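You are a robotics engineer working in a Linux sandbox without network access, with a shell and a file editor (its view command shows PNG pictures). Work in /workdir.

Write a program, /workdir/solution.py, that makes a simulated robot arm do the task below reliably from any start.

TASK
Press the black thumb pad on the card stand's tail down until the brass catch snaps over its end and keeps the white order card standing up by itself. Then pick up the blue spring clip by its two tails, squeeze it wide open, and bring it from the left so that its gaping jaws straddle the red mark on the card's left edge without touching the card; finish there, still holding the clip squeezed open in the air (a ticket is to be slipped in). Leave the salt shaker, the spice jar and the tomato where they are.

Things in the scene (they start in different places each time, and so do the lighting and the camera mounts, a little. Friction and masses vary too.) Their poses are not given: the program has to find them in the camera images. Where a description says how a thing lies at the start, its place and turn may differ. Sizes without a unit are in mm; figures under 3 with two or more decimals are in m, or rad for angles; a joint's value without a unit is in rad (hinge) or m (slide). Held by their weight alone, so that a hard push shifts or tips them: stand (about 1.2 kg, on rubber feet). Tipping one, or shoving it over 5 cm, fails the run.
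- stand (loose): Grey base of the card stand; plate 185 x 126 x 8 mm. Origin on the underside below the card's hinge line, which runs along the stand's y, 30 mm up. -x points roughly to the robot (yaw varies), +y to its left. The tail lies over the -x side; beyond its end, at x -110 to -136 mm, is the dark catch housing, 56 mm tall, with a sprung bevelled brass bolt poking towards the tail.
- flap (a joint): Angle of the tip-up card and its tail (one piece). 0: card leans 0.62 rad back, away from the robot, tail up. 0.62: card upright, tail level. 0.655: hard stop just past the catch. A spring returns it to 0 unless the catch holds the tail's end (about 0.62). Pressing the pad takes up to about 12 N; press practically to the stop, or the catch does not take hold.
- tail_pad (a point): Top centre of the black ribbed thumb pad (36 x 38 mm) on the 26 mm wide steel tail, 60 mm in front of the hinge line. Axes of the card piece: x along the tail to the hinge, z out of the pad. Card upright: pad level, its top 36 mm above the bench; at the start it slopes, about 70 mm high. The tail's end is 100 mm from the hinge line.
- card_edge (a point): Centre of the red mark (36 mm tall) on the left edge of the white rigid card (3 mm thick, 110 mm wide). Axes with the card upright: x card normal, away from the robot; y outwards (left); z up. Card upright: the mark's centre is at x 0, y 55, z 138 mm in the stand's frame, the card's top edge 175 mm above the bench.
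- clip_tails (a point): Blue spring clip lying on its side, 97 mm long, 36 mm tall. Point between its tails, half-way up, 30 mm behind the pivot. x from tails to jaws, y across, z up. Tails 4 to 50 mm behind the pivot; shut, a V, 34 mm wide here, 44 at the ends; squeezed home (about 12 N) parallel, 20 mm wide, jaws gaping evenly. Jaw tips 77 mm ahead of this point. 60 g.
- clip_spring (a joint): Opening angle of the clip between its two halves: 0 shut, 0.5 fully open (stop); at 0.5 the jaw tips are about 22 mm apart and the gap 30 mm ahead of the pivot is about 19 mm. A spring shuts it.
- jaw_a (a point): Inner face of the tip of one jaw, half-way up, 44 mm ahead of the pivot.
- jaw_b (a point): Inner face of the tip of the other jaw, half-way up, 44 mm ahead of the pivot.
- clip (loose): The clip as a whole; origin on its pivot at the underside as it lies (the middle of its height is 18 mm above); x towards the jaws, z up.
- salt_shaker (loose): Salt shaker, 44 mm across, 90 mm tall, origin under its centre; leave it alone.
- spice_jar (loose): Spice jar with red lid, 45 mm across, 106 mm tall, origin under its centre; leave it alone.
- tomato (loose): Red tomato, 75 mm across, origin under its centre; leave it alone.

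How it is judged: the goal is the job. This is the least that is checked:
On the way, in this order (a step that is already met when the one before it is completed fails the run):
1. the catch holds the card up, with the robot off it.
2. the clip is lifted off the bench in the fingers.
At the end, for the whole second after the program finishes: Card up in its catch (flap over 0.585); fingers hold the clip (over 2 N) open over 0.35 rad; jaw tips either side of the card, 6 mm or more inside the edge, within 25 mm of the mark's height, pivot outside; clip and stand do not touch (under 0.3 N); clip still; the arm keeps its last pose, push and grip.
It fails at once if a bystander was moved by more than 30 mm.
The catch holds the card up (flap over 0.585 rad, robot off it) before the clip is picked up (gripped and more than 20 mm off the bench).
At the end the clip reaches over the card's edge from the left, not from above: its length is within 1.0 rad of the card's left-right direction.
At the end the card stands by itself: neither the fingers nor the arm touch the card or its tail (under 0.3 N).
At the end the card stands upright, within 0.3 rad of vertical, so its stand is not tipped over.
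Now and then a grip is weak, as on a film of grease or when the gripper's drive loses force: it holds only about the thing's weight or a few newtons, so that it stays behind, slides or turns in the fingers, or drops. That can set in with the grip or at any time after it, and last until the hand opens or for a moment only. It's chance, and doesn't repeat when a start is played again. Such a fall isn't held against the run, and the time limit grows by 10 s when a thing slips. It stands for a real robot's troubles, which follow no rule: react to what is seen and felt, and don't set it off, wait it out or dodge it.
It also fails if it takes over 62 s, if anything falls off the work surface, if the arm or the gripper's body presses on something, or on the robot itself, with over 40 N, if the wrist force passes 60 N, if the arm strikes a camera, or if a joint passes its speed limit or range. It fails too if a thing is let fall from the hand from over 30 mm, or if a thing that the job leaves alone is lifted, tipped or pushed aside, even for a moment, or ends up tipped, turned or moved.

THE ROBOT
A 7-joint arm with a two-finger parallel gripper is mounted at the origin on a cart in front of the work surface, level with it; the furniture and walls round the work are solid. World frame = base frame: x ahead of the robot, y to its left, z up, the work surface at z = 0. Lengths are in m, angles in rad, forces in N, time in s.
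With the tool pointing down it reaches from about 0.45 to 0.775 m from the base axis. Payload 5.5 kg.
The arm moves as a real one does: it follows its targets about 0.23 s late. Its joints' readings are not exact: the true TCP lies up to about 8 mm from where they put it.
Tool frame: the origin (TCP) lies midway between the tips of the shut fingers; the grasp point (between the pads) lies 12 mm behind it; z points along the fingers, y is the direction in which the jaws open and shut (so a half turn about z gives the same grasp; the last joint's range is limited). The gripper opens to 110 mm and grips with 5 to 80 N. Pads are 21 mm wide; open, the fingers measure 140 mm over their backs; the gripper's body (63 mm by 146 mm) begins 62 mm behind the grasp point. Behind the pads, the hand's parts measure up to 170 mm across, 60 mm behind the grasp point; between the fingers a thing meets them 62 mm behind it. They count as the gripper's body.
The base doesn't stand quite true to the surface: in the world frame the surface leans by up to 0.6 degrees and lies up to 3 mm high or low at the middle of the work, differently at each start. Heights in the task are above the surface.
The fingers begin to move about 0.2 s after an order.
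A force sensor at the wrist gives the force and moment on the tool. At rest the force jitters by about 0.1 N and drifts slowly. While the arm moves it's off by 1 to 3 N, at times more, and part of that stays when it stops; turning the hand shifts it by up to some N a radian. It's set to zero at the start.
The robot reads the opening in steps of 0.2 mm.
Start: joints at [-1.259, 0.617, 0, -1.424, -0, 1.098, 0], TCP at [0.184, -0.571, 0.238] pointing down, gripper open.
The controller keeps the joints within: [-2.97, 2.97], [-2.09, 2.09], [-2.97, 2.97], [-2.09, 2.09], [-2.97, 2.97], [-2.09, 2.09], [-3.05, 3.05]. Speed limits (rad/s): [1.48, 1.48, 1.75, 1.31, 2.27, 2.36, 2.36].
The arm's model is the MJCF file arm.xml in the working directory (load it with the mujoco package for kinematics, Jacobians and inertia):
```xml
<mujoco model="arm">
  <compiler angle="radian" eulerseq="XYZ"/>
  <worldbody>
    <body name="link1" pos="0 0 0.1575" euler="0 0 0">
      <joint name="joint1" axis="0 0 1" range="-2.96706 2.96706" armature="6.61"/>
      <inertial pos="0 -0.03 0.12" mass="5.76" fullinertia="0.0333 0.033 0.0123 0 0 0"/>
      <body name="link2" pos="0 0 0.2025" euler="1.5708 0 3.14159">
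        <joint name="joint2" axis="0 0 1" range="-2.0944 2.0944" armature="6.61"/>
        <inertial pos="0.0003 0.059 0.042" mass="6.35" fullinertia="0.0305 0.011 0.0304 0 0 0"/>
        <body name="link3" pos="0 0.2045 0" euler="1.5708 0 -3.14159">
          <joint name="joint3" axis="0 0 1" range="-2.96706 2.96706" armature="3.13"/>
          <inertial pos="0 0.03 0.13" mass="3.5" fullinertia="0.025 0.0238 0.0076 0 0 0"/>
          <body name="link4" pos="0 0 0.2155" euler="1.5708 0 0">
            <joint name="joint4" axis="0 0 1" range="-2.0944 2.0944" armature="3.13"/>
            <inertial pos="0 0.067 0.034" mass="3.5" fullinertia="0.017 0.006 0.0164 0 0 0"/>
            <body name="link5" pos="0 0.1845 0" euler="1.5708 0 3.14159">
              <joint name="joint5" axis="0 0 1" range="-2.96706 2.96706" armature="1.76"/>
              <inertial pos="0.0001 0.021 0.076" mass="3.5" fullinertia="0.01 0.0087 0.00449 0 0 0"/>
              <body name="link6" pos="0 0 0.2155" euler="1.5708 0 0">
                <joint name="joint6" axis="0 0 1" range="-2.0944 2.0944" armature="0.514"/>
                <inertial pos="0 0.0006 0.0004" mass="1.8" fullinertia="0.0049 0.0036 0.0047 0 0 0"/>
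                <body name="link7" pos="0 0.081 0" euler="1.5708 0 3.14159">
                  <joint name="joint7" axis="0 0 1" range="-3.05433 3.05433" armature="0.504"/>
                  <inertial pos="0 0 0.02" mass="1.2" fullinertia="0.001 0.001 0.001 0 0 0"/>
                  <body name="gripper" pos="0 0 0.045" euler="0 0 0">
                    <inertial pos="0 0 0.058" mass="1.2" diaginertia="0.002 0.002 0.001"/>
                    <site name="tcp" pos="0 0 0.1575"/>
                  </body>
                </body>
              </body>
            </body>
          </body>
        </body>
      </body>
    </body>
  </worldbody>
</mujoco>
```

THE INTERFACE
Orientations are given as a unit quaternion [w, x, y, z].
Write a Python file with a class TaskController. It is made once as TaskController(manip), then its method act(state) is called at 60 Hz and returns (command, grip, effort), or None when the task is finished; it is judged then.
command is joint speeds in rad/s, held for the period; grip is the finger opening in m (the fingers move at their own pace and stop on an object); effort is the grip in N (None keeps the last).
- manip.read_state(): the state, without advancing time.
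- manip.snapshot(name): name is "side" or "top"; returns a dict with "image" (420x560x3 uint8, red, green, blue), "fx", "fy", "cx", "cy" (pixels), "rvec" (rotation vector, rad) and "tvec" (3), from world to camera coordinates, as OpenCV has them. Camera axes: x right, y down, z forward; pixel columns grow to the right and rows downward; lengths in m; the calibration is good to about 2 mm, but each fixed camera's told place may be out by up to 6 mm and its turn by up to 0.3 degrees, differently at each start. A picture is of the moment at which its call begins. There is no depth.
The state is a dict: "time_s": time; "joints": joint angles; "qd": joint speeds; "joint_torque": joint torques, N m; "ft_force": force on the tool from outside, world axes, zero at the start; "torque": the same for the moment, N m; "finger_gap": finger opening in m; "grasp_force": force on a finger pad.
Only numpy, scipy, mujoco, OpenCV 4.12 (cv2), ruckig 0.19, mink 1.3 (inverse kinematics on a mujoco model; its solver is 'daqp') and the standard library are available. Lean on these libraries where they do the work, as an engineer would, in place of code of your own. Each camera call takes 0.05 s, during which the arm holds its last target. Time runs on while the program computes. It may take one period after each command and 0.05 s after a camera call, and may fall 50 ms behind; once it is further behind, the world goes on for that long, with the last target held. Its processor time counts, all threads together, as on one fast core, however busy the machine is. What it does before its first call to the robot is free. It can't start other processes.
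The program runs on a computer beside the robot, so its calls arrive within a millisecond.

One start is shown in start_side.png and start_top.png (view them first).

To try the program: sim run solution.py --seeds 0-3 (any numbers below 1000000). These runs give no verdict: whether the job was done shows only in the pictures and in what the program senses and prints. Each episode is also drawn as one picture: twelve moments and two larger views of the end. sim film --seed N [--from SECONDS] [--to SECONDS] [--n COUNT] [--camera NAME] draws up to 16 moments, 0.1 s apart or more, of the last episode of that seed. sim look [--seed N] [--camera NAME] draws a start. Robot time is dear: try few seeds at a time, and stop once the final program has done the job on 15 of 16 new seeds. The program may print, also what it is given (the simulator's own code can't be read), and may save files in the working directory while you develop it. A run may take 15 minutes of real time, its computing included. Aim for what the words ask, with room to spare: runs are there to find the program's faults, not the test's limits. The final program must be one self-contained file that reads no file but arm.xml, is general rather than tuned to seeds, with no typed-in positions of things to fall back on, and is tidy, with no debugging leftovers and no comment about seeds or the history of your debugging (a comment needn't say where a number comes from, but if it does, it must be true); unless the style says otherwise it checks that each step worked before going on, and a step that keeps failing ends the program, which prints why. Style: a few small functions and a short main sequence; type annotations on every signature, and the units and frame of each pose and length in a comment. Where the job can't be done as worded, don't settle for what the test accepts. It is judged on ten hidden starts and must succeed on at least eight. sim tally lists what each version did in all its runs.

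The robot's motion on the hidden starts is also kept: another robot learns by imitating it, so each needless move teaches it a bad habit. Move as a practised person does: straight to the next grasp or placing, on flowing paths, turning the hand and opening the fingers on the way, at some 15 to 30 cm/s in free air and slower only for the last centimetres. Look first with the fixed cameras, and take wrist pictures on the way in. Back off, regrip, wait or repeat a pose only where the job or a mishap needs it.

View /workdir/start_side.png

View /workdir/start_top.png

```bash
cd /workdir; ls -la; sim --help; sim run --help; sim look --help; sim film --help; nproc; python -V
```

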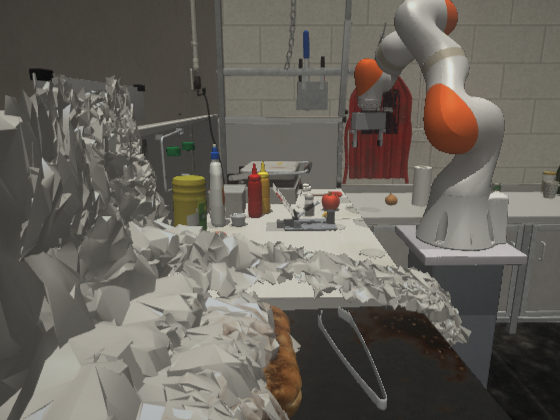

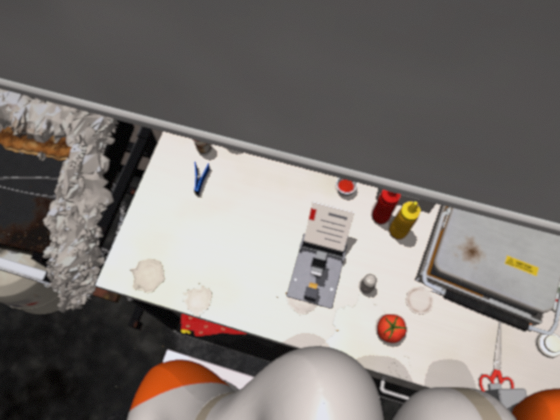

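```text
total 620
drwxr-xr-x  3 agent agent   4096 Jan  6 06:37 .
drwxr-xr-x 23 root  root    4096 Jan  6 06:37 ..
-rw-r--r--  1 agent agent   2241 Jan  1  1970 arm.xml
drwxr-xr-x  2 agent agent   4096 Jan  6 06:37 pics
-rw-r--r--  1 agent agent 323733 Jan  1  1970 start_side.png
-rw-r--r--  1 agent agent 286749 Jan  1  1970 start_top.png
usage: sim [-h] {run,look,film,tally} ...

positional arguments:
  {run,look,film,tally}

options:
  -h, --help            show this help message and exit
usage: sim run [-h] [--seeds SEEDS] [--film] program

positional arguments:
  program

options:
  -h, --help     show this help message and exit
  --seeds SEEDS
  --film
usage: sim look [-h] [--seed SEED] [--camera CAMERA]

options:
  -h, --help       show this help message and exit
  --seed SEED
  --camera CAMERA
usage: sim film [-h] [--seed SEED] [--from START] [--to STOP] [--n N]
                [--camera CAMERA]

options:
  -h, --help       show this help message and exit
  --seed SEED
  --from START
  --to STOP
  --n N
  --camera CAMERA
4
Python 3.13.15
```

```bash
cd /workdir; for s in 0 1 2 3; do sim look --seed $s; done; ls -la pics; sim tally
```

```text
picture: /workdir/pics/look_1.png
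picture: /workdir/pics/look_2.png
picture: /workdir/pics/look_3.png
picture: /workdir/pics/look_4.png
total 1264
drwxr-xr-x 2 agent agent   4096 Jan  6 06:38 .
drwxr-xr-x 3 agent agent   4096 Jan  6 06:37 ..
-rw-r--r-- 1 agent agent 314754 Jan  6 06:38 look_1.png
-rw-r--r-- 1 agent agent 313696 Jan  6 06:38 look_2.png
-rw-r--r-- 1 agent agent 333854 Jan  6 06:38 look_3.png
-rw-r--r-- 1 agent agent 318947 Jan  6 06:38 look_4.png
no runs yet
```

View /workdir/pics/look_1.png

```bash
cd /workdir; sim look --seed 0 --camera top;  sim look --seed 0 --camera wrist; sim look --seed 0 --camera xx; python -c "
import cv2,glob
for f in sorted(glob.glob('pics/*')): print(f,cv2.imread(f).shape)"
```

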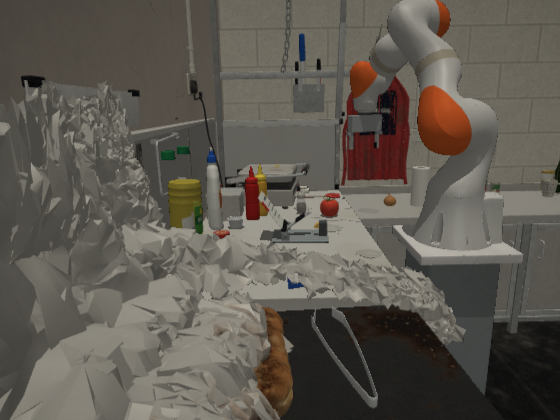

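```text
picture: /workdir/pics/look_5.png
pics/look_1.png (420, 560, 3)
pics/look_2.png (420, 560, 3)
pics/look_3.png (420, 560, 3)
pics/look_4.png (420, 560, 3)
pics/look_5.png (420, 560, 3)
refused: cameras: side, top
refused: cameras: side, top
```

```bash
cd /workdir; mkdir -p dev data; cat > dev/grab.py <<'E'
import numpy as np, pickle, time, os, glob
class TaskController:
    def __init__(s, m):
        d={k:[m.snapshot(k) for _ in range(3)] for k in ("top","side")}
        d['state']=m.read_state()
        n=len(glob.glob('/workdir/data/g*.pkl'))
        pickle.dump(d,open(f'/workdir/data/g{n:02d}.pkl','wb'))
        print(n,{k:{a:b for a,b in d[k][0].items() if a!='image'} for k in ("top","side")})
        if n==0: print(d['state'])
    def act(s,st): return None
E
sim run dev/grab.py --seeds 0-11; ls data pics
```

```text
seed 0: ran (1.6 s)
  peaks (forces smoothed over 0.04 s; joint_speed as a share of its limit): {'wrist_N': 0.03, 'joint_speed': 0.0}
  printed:
    0 {'top': {'fx': 501.8753272049758, 'fy': 501.8753272049758, 'cx': 279.9678273032628, 'cy': 208.32277353487208, 'rvec': array([ 2.33640668, -1.57935137,  0.28981054]), 'tvec': array([-0.20004512,  0.52016447,  1.22004662])}, 'side': {'fx': 410.62963339847954, 'fy': 410.62963339847954, 'cx': 285.3834146180187, 'cy': 208.77761340992217, 'rvec': array([-0.02971705, -2.48343647,  1.92120343]), 'tvec': array([0.53927194, 0.09093785, 1.34544395])}}
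    {'time_s': 0.3, 'joints': array([-1.25899981e+00,  6.17300192e-01, -4.70487942e-07, -1.42439825e+00,
           -1.27994610e-06,  1.09829785e+00, -1.36524576e-06]), 'qd': array([ 4.56995931e-04, -1.28067948e-03, -1.82479773e-04, -9.50202165e-05,
            4.98649143e-04, -1.33938325e-03,  8.20066440e-04]), 'joint_torque': array([-1.11035181e-01, -5.99207622e+01, -5.91481644e-01,  2.48324818e+01,
           -6.63013009e-01, -3.21568951e-02, -1.80695483e-02]), 'ft_force': array([-0.04526543, -0.02101967, -0.07601941]), 'torque': array([ 0.00994643, -0.01217223,  0.00572191]), 'grasp_force': 0.0, 'finger_gap': 0.110432}
seed 1: ran (1.6 s)
  peaks (forces smoothed over 0.04 s; joint_speed as a share of its limit): {'wrist_N': 0.03, 'joint_speed': 0.0}
  printed:
    1 {'top': {'fx': 501.8753272049758, 'fy': 501.8753272049758, 'cx': 279.9678273032628, 'cy': 208.32277353487208, 'rvec': array([ 2.34378835, -1.61761719,  0.25762095]), 'tvec': array([-0.19324167,  0.48999543,  1.23188874])}, 'side': {'fx': 410.62963339847954, 'fy': 410.62963339847954, 'cx': 285.3834146180187, 'cy': 208.77761340992217, 'rvec': array([ 0.03655925,  2.48463583, -1.89221492]), 'tvec': array([0.53439289, 0.08502826, 1.3677158 ])}}
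seed 2: ran (1.6 s)
  peaks (forces smoothed over 0.04 s; joint_speed as a share of its limit): {'wrist_N': 0.03, 'joint_speed': 0.0}
  printed:
    3 {'top': {'fx': 501.8753272049758, 'fy': 501.8753272049758, 'cx': 279.9678273032628, 'cy': 208.32277353487208, 'rvec': array([ 2.3182088 , -1.60471753,  0.2747028 ]), 'tvec': array([-0.19366179,  0.50567498,  1.25009624])}, 'side': {'fx': 410.62963339847954, 'fy': 410.62963339847954, 'cx': 285.3834146180187, 'cy': 208.77761340992217, 'rvec': array([-0.04614488, -2.49168621,  1.89782316]), 'tvec': array([0.56163404, 0.07947412, 1.3509245 ])}}
seed 3: ran (1.6 s)
  peaks (forces smoothed over 0.04 s; joint_speed as a share of its limit): {'wrist_N': 0.03, 'joint_speed': 0.0}
  printed:
    2 {'top': {'fx': 501.8753272049758, 'fy': 501.8753272049758, 'cx': 279.9678273032628, 'cy': 208.32277353487208, 'rvec': array([ 2.35997337, -1.55459055,  0.28279181]), 'tvec': array([-0.21381306,  0.49426858,  1.24062914])}, 'side': {'fx': 410.62963339847954, 'fy': 410.62963339847954, 'cx': 285.3834146180187, 'cy': 208.77761340992217, 'rvec': array([-0.01998165,  2.49203861, -1.89585941]), 'tvec': array([0.54465883, 0.09361129, 1.34193643])}}
seed 4: ran (1.6 s)
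  peaks (forces smoothed over 0.04 s; joint_speed as a share of its limit): {'wrist_N': 0.03, 'joint_speed': 0.0}
  printed:
    4 {'top': {'fx': 501.8753272049758, 'fy': 501.8753272049758, 'cx': 279.9678273032628, 'cy': 208.32277353487208, 'rvec': array([ 2.29766635, -1.65153472,  0.28564521]), 'tvec': array([-0.19228793,  0.52581564,  1.2159111 ])}, 'side': {'fx': 410.62963339847954, 'fy': 410.62963339847954, 'cx': 285.3834146180187, 'cy': 208.77761340992217, 'rvec': array([-0.03935898,  2.4680265 , -1.90767463]), 'tvec': array([0.55407317, 0.12893103, 1.35382547])}}
seed 5: ran (1.6 s)
  peaks (forces smoothed over 0.04 s; joint_speed as a share of its limit): {'wrist_N': 0.05, 'joint_speed': 0.0}
  printed:
    5 {'top': {'fx': 501.8753272049758, 'fy': 501.8753272049758, 'cx': 279.9678273032628, 'cy': 208.32277353487208, 'rvec': array([ 2.30064122, -1.61978651,  0.28832372]), 'tvec': array([-0.19078345,  0.51447193,  1.24372967])}, 'side': {'fx': 410.62963339847954, 'fy': 410.62963339847954, 'cx': 285.3834146180187, 'cy': 208.77761340992217, 'rvec': array([ 0.06734078,  2.49721732, -1.89333993]), 'tvec': array([0.53986425, 0.06756081, 1.35540192])}}
seed 6: ran (1.6 s)
  peaks (forces smoothed over 0.04 s; joint_speed as a share of its limit): {'wrist_N': 0.04, 'joint_speed': 0.0}
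  printed:
    6 {'top': {'fx': 501.8753272049758, 'fy': 501.8753272049758, 'cx': 279.9678273032628, 'cy': 208.32277353487208, 'rvec': array([ 2.39013462, -1.5293169 ,  0.27684721]), 'tvec': array([-0.23541465,  0.48006975,  1.26171943])}, 'side': {'fx': 410.62963339847954, 'fy': 410.62963339847954, 'cx': 285.3834146180187, 'cy': 208.77761340992217, 'rvec': array([ 0.01056116,  2.49781228, -1.88384786]), 'tvec': array([0.53787362, 0.0873053 , 1.35167728])}}
seed 7: ran (1.6 s)
  peaks (forces smoothed over 0.04 s; joint_speed as a share of its limit): {'wrist_N': 0.03, 'joint_speed': 0.0}
  printed:
    7 {'top': {'fx': 501.8753272049758, 'fy': 501.8753272049758, 'cx': 279.9678273032628, 'cy': 208.32277353487208, 'rvec': array([ 2.29545258, -1.66522781,  0.28201948]), 'tvec': array([-0.18872593,  0.50317659,  1.21669916])}, 'side': {'fx': 410.62963339847954, 'fy': 410.62963339847954, 'cx': 285.3834146180187, 'cy': 208.77761340992217, 'rvec': array([-0.01196176,  2.47115143, -1.91520172]), 'tvec': array([0.54004791, 0.11163643, 1.32322283])}}
seed 8: ran (1.6 s)
  peaks (forces smoothed over 0.04 s; joint_speed as a share of its limit): {'wrist_N': 0.05, 'joint_speed': 0.0}
  printed:
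    9 {'top': {'fx': 501.8753272049758, 'fy': 501.8753272049758, 'cx': 279.9678273032628, 'cy': 208.32277353487208, 'rvec': array([ 2.27585968, -1.67273658,  0.29683432]), 'tvec': array([-0.17696688,  0.52072337,  1.23591436])}, 'side': {'fx': 410.62963339847954, 'fy': 410.62963339847954, 'cx': 285.3834146180187, 'cy': 208.77761340992217, 'rvec': array([ 0.03661744,  2.49334912, -1.90736208]), 'tvec': array([0.56140585, 0.0779841 , 1.36188675])}}
seed 9: ran (1.6 s)
  peaks (forces smoothed over 0.04 s; joint_speed as a share of its limit): {'wrist_N': 0.03, 'joint_speed': 0.0}
  printed:
    10 {'top': {'fx': 501.8753272049758, 'fy': 501.8753272049758, 'cx': 279.9678273032628, 'cy': 208.32277353487208, 'rvec': array([ 2.36382615, -1.53364699,  0.29594702]), 'tvec': array([-0.21175997,  0.50821472,  1.24433864])}, 'side': {'fx': 410.62963339847954, 'fy': 410.62963339847954, 'cx': 285.3834146180187, 'cy': 208.77761340992217, 'rvec': array([-0.02669392,  2.47883911, -1.89246907]), 'tvec': array([0.56049977, 0.09423483, 1.32793181])}}
seed 10: ran (1.6 s)
  peaks (forces smoothed over 0.04 s; joint_speed as a share of its limit): {'wrist_N': 0.03, 'joint_speed': 0.0}
  printed:
    8 {'top': {'fx': 501.8753272049758, 'fy': 501.8753272049758, 'cx': 279.9678273032628, 'cy': 208.32277353487208, 'rvec': array([ 2.28986507, -1.67128594,  0.27114328]), 'tvec': array([-0.18635562,  0.51498942,  1.25624535])}, 'side': {'fx': 410.62963339847954, 'fy': 410.62963339847954, 'cx': 285.3834146180187, 'cy': 208.77761340992217, 'rvec': array([-0.01757182,  2.45090537, -1.90298625]), 'tvec': array([0.53344532, 0.11363553, 1.37190988])}}
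seed 11: ran (1.6 s)
  peaks (forces smoothed over 0.04 s; joint_speed as a share of its limit): {'wrist_N': 0.03, 'joint_speed': 0.0}
  printed:
    11 {'top': {'fx': 501.8753272049758, 'fy': 501.8753272049758, 'cx': 279.9678273032628, 'cy': 208.32277353487208, 'rvec': array([ 2.3258814 , -1.58008953,  0.31520032]), 'tvec': array([-0.20559852,  0.50927311,  1.20826301])}, 'side': {'fx': 410.62963339847954, 'fy': 410.62963339847954, 'cx': 285.3834146180187, 'cy': 208.77761340992217, 'rvec': array([-0.00962375,  2.46650498, -1.92960121]), 'tvec': array([0.54851603, 0.10872492, 1.33917522])}}
12 run
data:
g00.pkl
g01.pkl
g02.pkl
g03.pkl
g04.pkl
g05.pkl
g06.pkl
g07.pkl
g08.pkl
g09.pkl
g10.pkl
g11.pkl

pics:
look_1.png
look_2.png
look_3.png
look_4.png
look_5.png
```

```bash
cd /workdir; mv data/g02.pkl data/t; mv data/g03.pkl data/g02.pkl; mv data/t data/g03.pkl; mv data/g08.pkl data/t; mv data/g09.pkl data/g08.pkl; mv data/g10.pkl data/g09.pkl; mv data/t data/g10.pkl
cat > dev/v1.py <<'E'
import pickle,cv2,numpy as np
D=[pickle.load(open(f'data/g{n:02d}.pkl','rb')) for n in range(12)]
for k in('top','side'):
    R=cv2.Rodrigues(D[0][k][0]['rvec'])[0]; print(k,-R.T@D[0][k][0]['tvec'],R)
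    a=[x['image'].astype(float) for x in D[0][k]]; print((a[0]-a[1]).std())
def ortho(c,z=0.0,s=0.0015):
    xs=np.arange(0.95,0.25,-s); ys=np.arange(0.55,-0.5,-s)
    X,Y=np.meshgrid(xs,ys,indexing='ij'); P=np.stack([X,Y,X*0+z],-1)
    R=cv2.Rodrigues(c['rvec'])[0]; Q=P@R.T+c['tvec']
    u=(Q[...,0]/Q[...,2]*c['fx']+c['cx']).astype('f');v=(Q[...,1]/Q[...,2]*c['fy']+c['cy']).astype('f')
    return cv2.remap(c['image'],u,v,cv2.INTER_CUBIC)
ims=[ortho(d['top'][0]) for d in D]
cv2.imwrite('pics/a.png',np.vstack([np.hstack(ims[i*3:i*3+3]) for i in range(4)])[...,::-1])
ims=[cv2.resize(d['side'][0]['image'][150:320,180:400],None,fx=3,fy=3,interpolation=cv2.INTER_CUBIC) for d in D]
cv2.imwrite('pics/b.png',np.vstack([np.hstack(ims[i*3:i*3+3]) for i in range(4)])[...,::-1])
E
python dev/v1.py
```

View /workdir/pics/a.png

View /workdir/pics/b.png

```text
top [ 0.1192102  -0.17277232  1.3247798 ] [[ 0.37335457 -0.92768182 -0.00357817]
 [-0.86597244 -0.34713052 -0.35998908]
 [ 0.33271323  0.13750217 -0.93294966]]
1.0250496413979269
side [0.55156953 1.27183784 0.43301604] [[-0.99981953  0.01397299 -0.01287094]
 [ 0.01596824  0.25108681 -0.96783285]
 [-0.0102918  -0.96786371 -0.25126462]]
1.1482644298405744
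```

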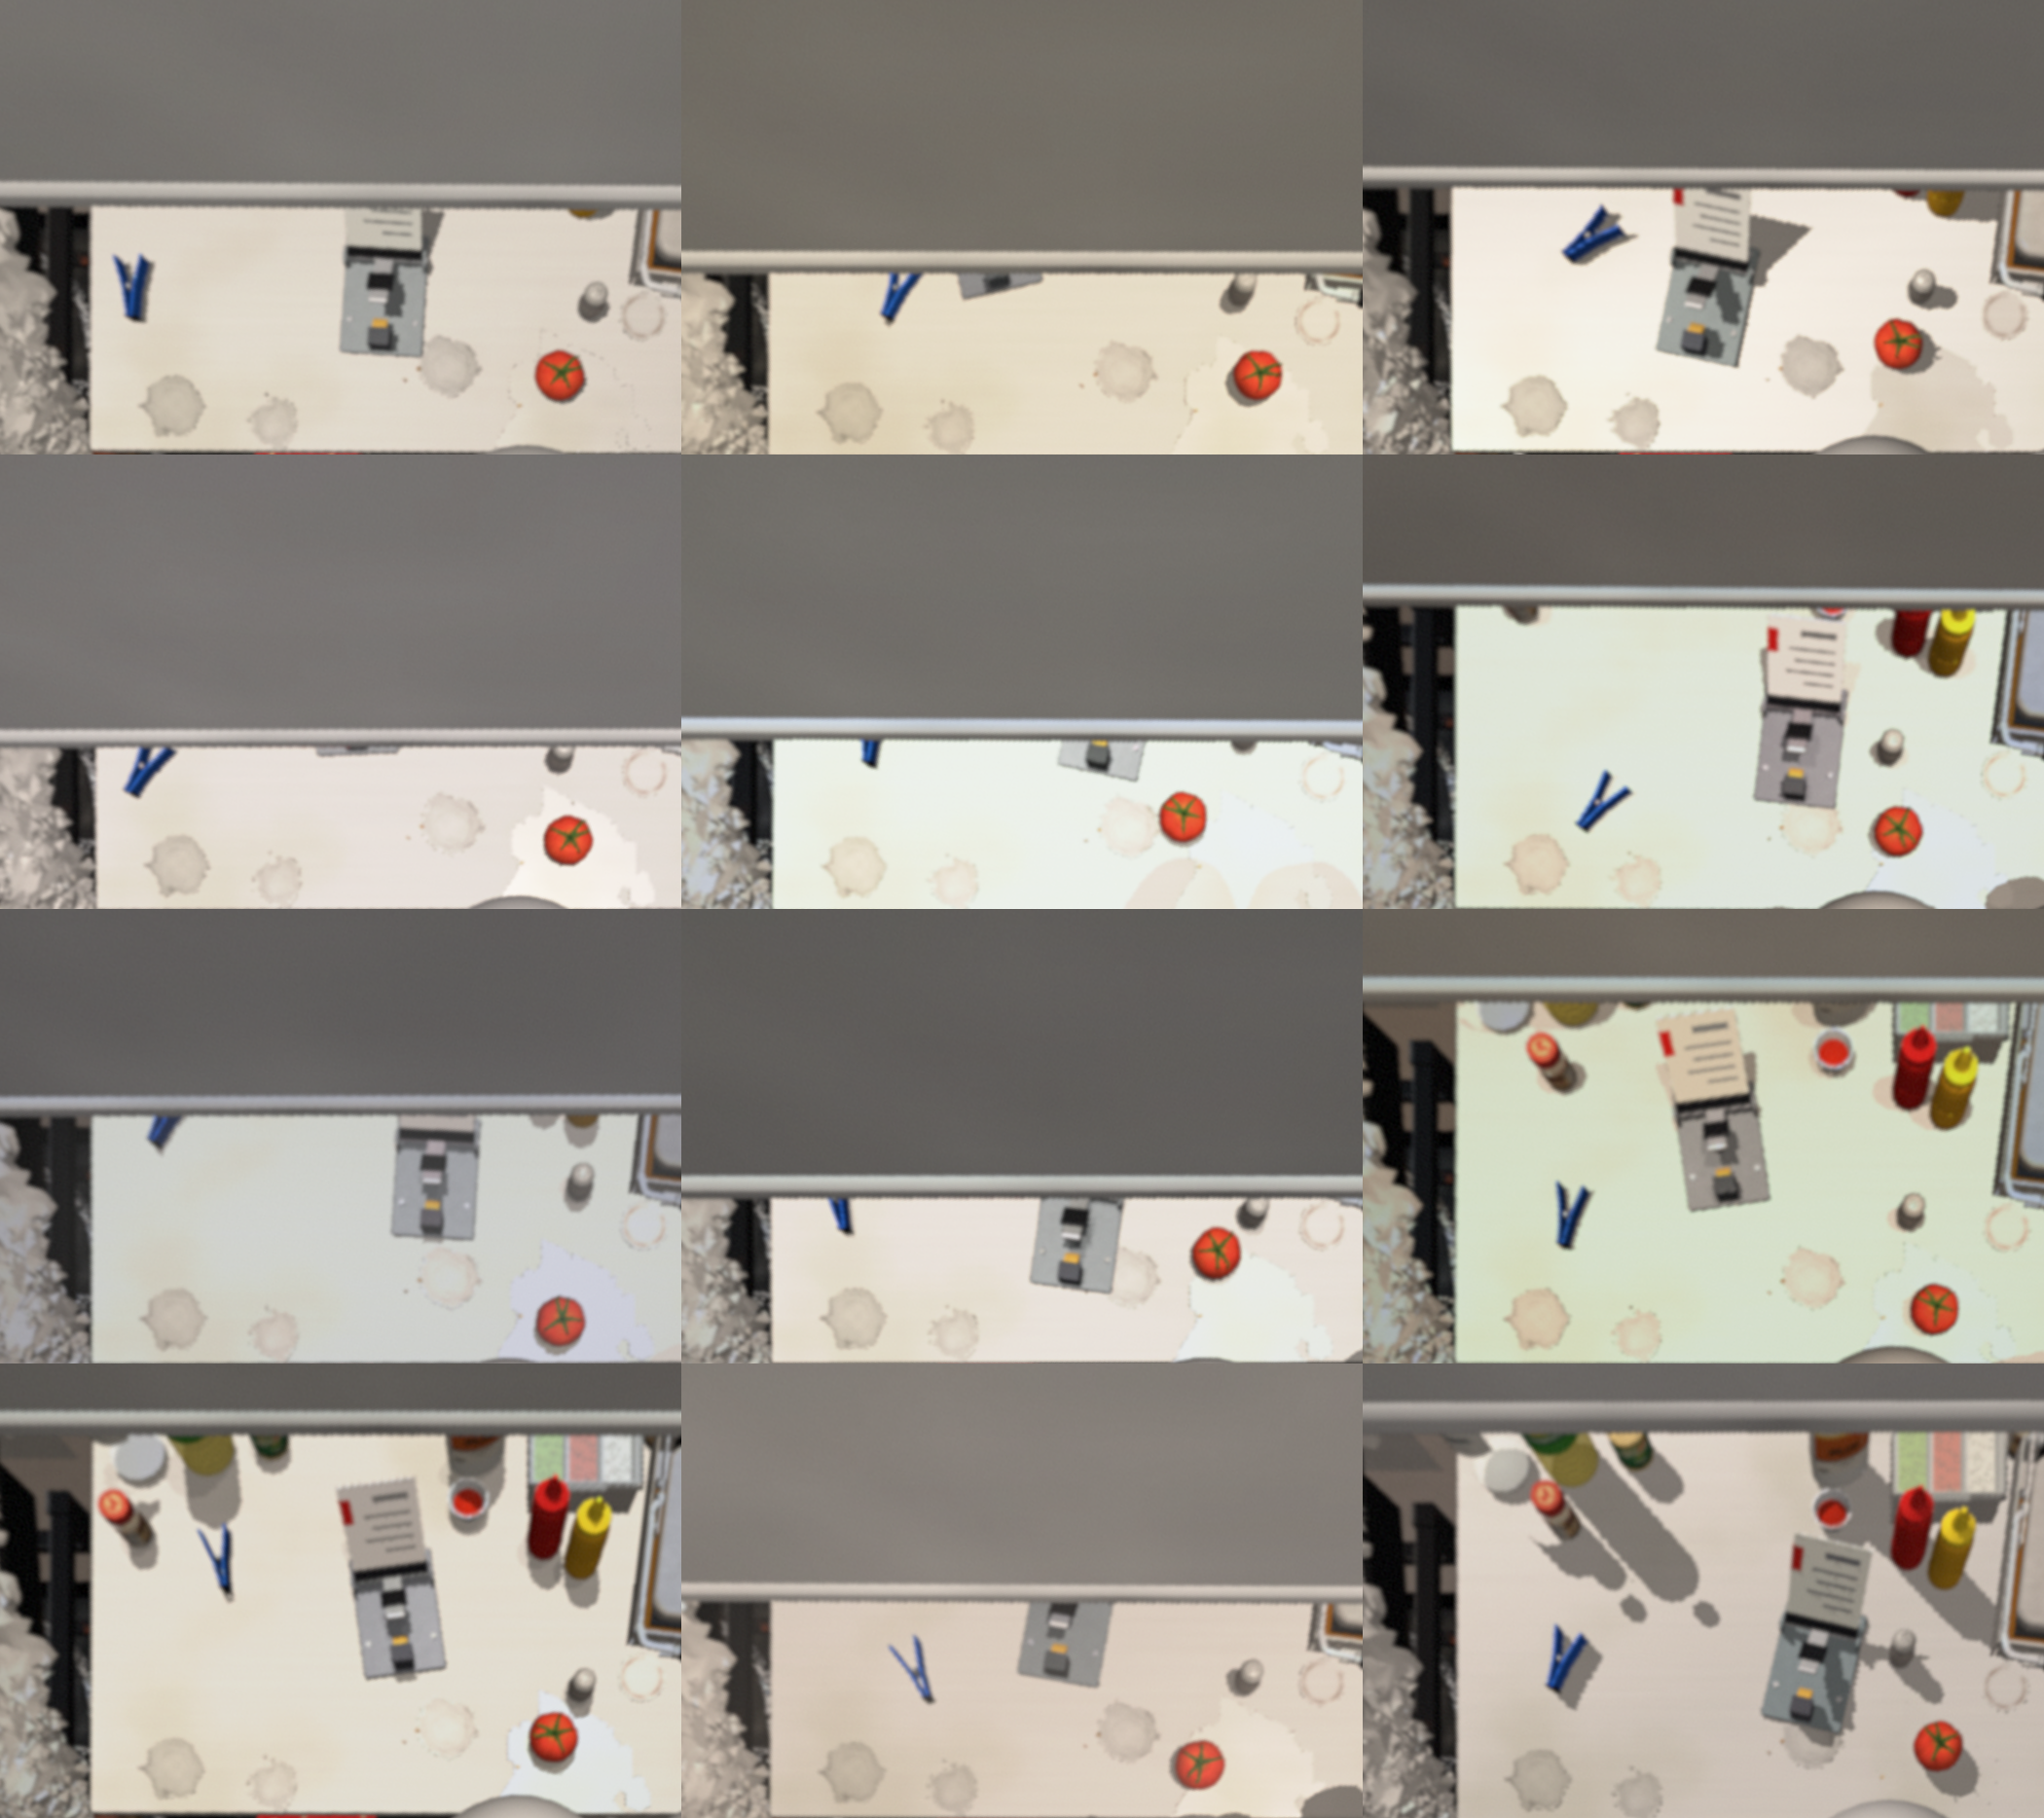

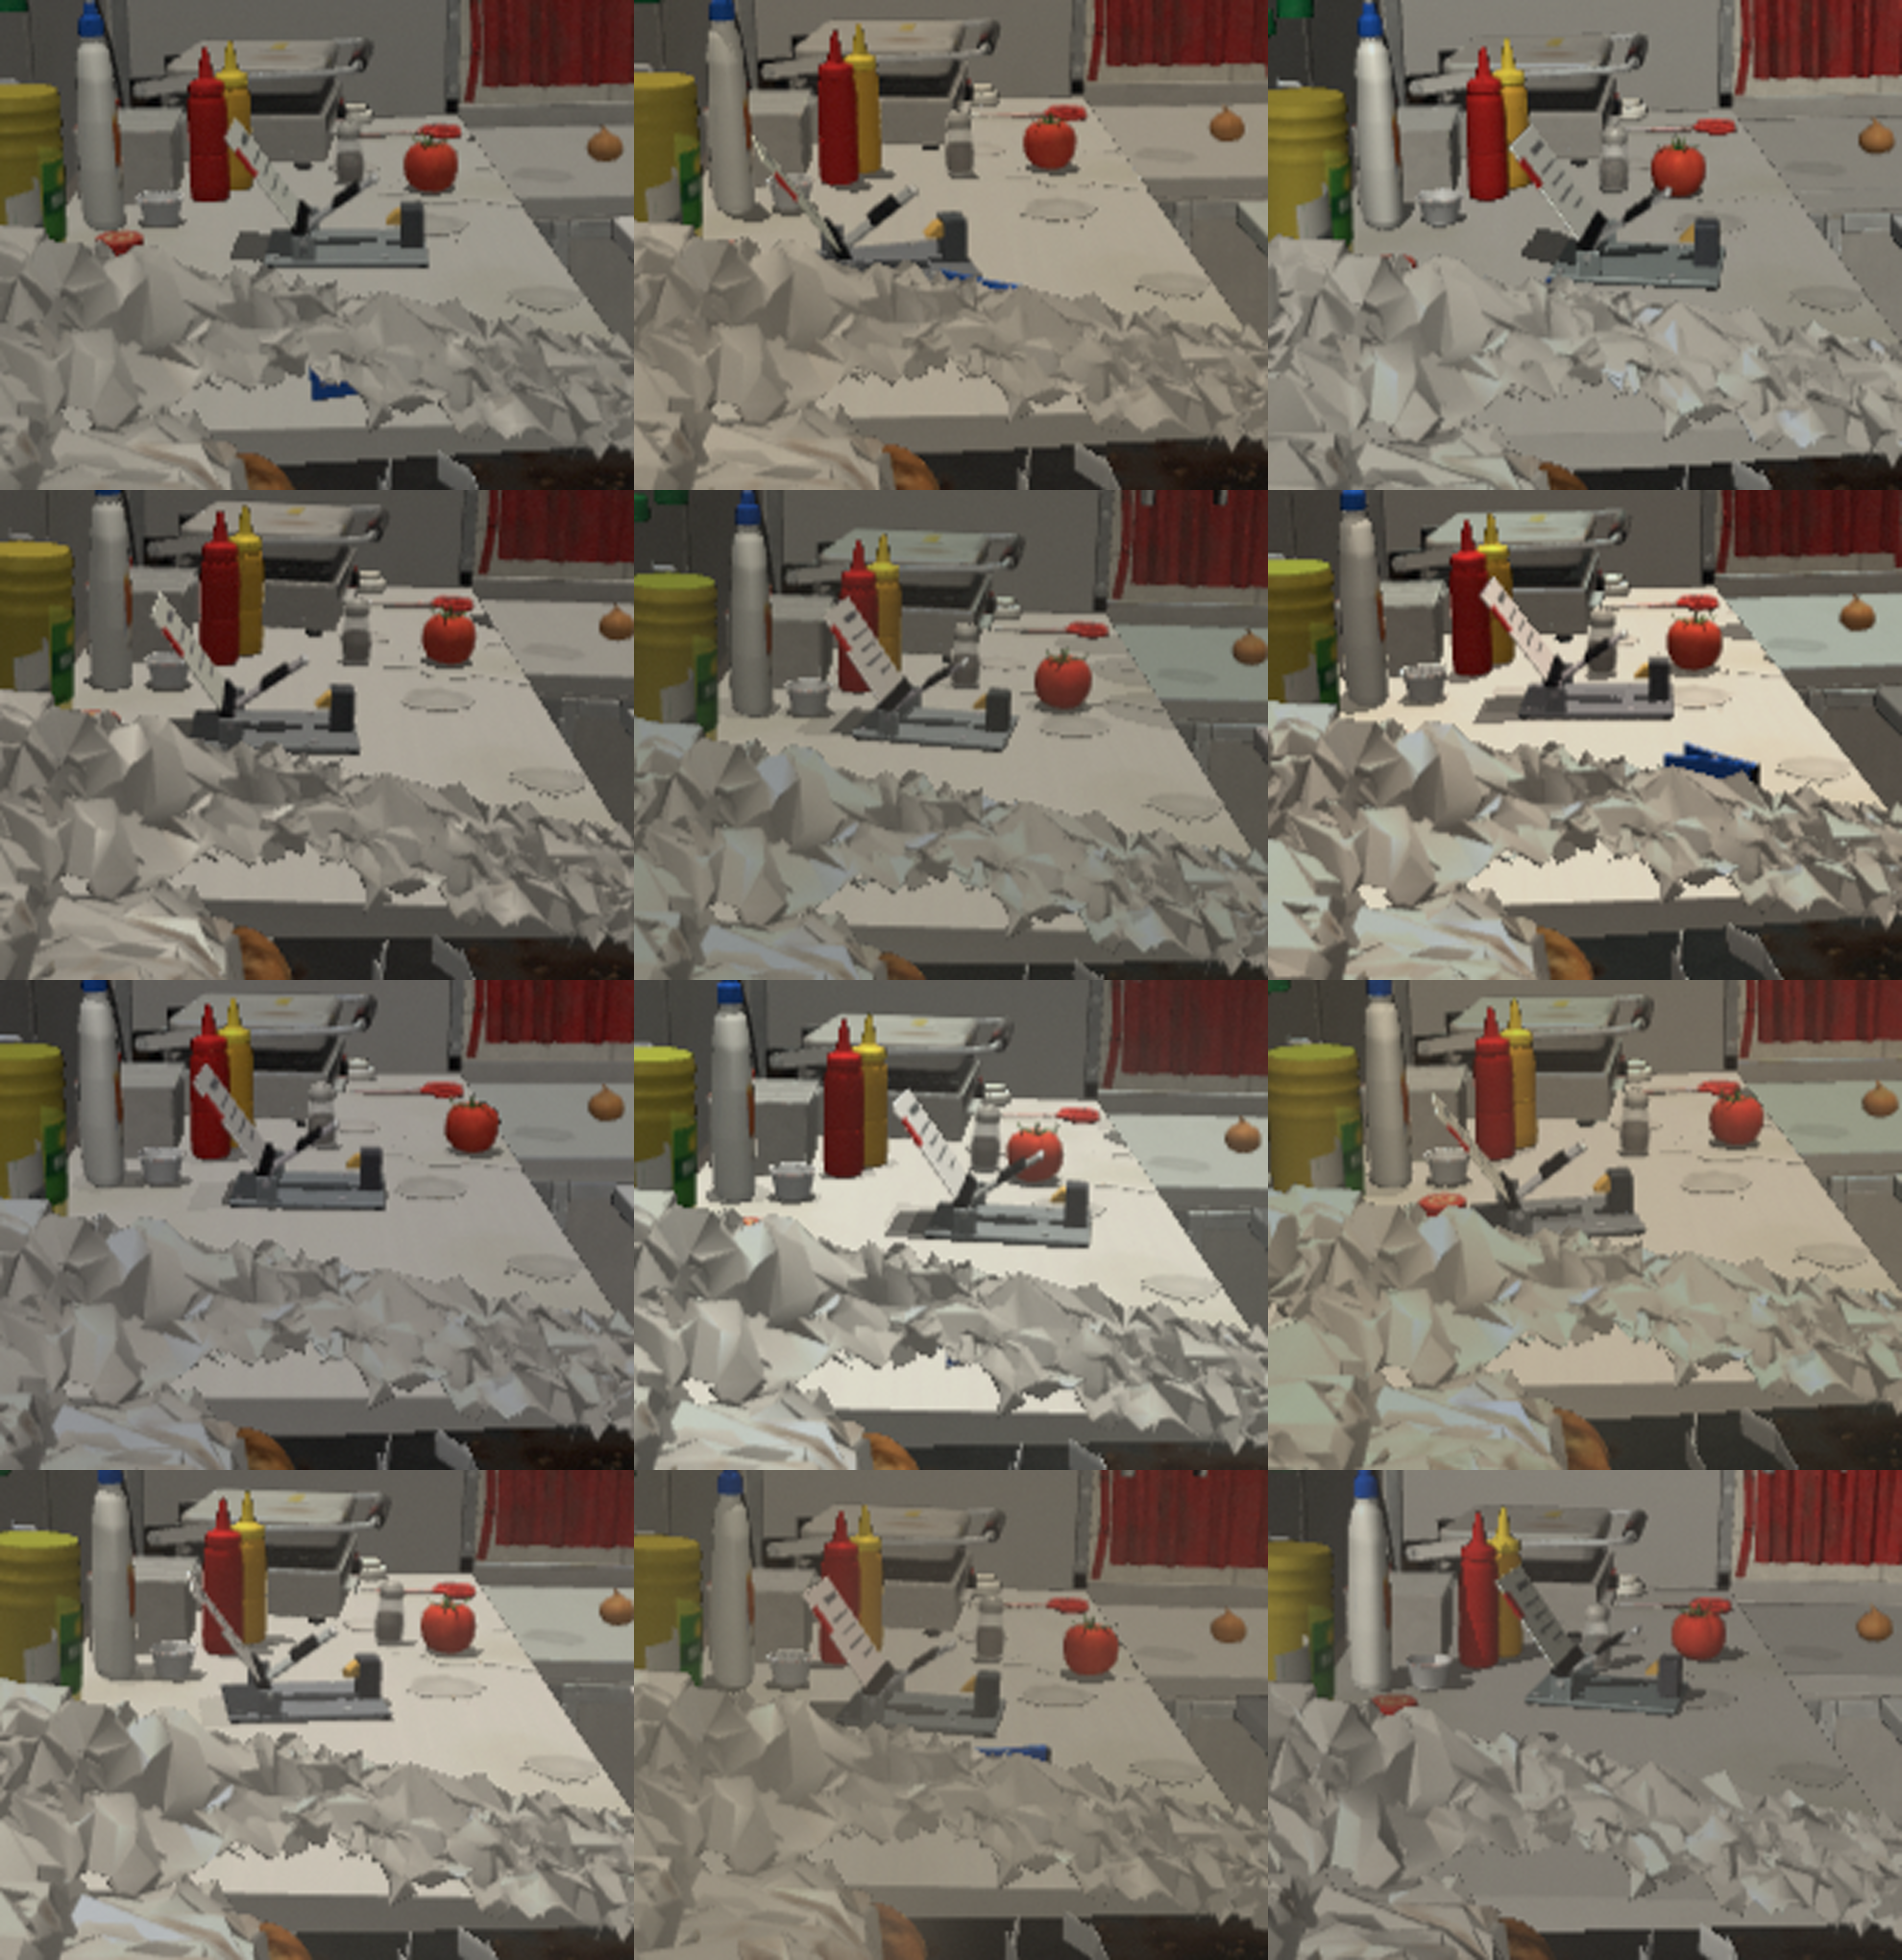

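```bash
cd /workdir; mkdir -p looks; time (for s in $(seq 12 75); do f=$(sim look --seed $s --camera top | awk '{print $2}'); mv $f looks/top_$s.png; done); python -c "
import cv2,numpy as np
ims=[cv2.imread(f'looks/top_{s}.png')[90:350,110:440].copy() for s in range(12,76)]
for i,m in enumerate(ims): cv2.putText(m,str(i+12),(5,20),0,0.7,(0,255,255),2)
for k in range(2): cv2.imwrite(f'pics/m{k}.png',np.vstack([np.hstack(ims[k*32+i*6:k*32+i*6+6]) for i in range(5)]))"
```

View /workdir/pics/m0.png

View /workdir/pics/m1.png

```text

real	6m22.651s
user	0m4.733s
sys	0m1.403s
```

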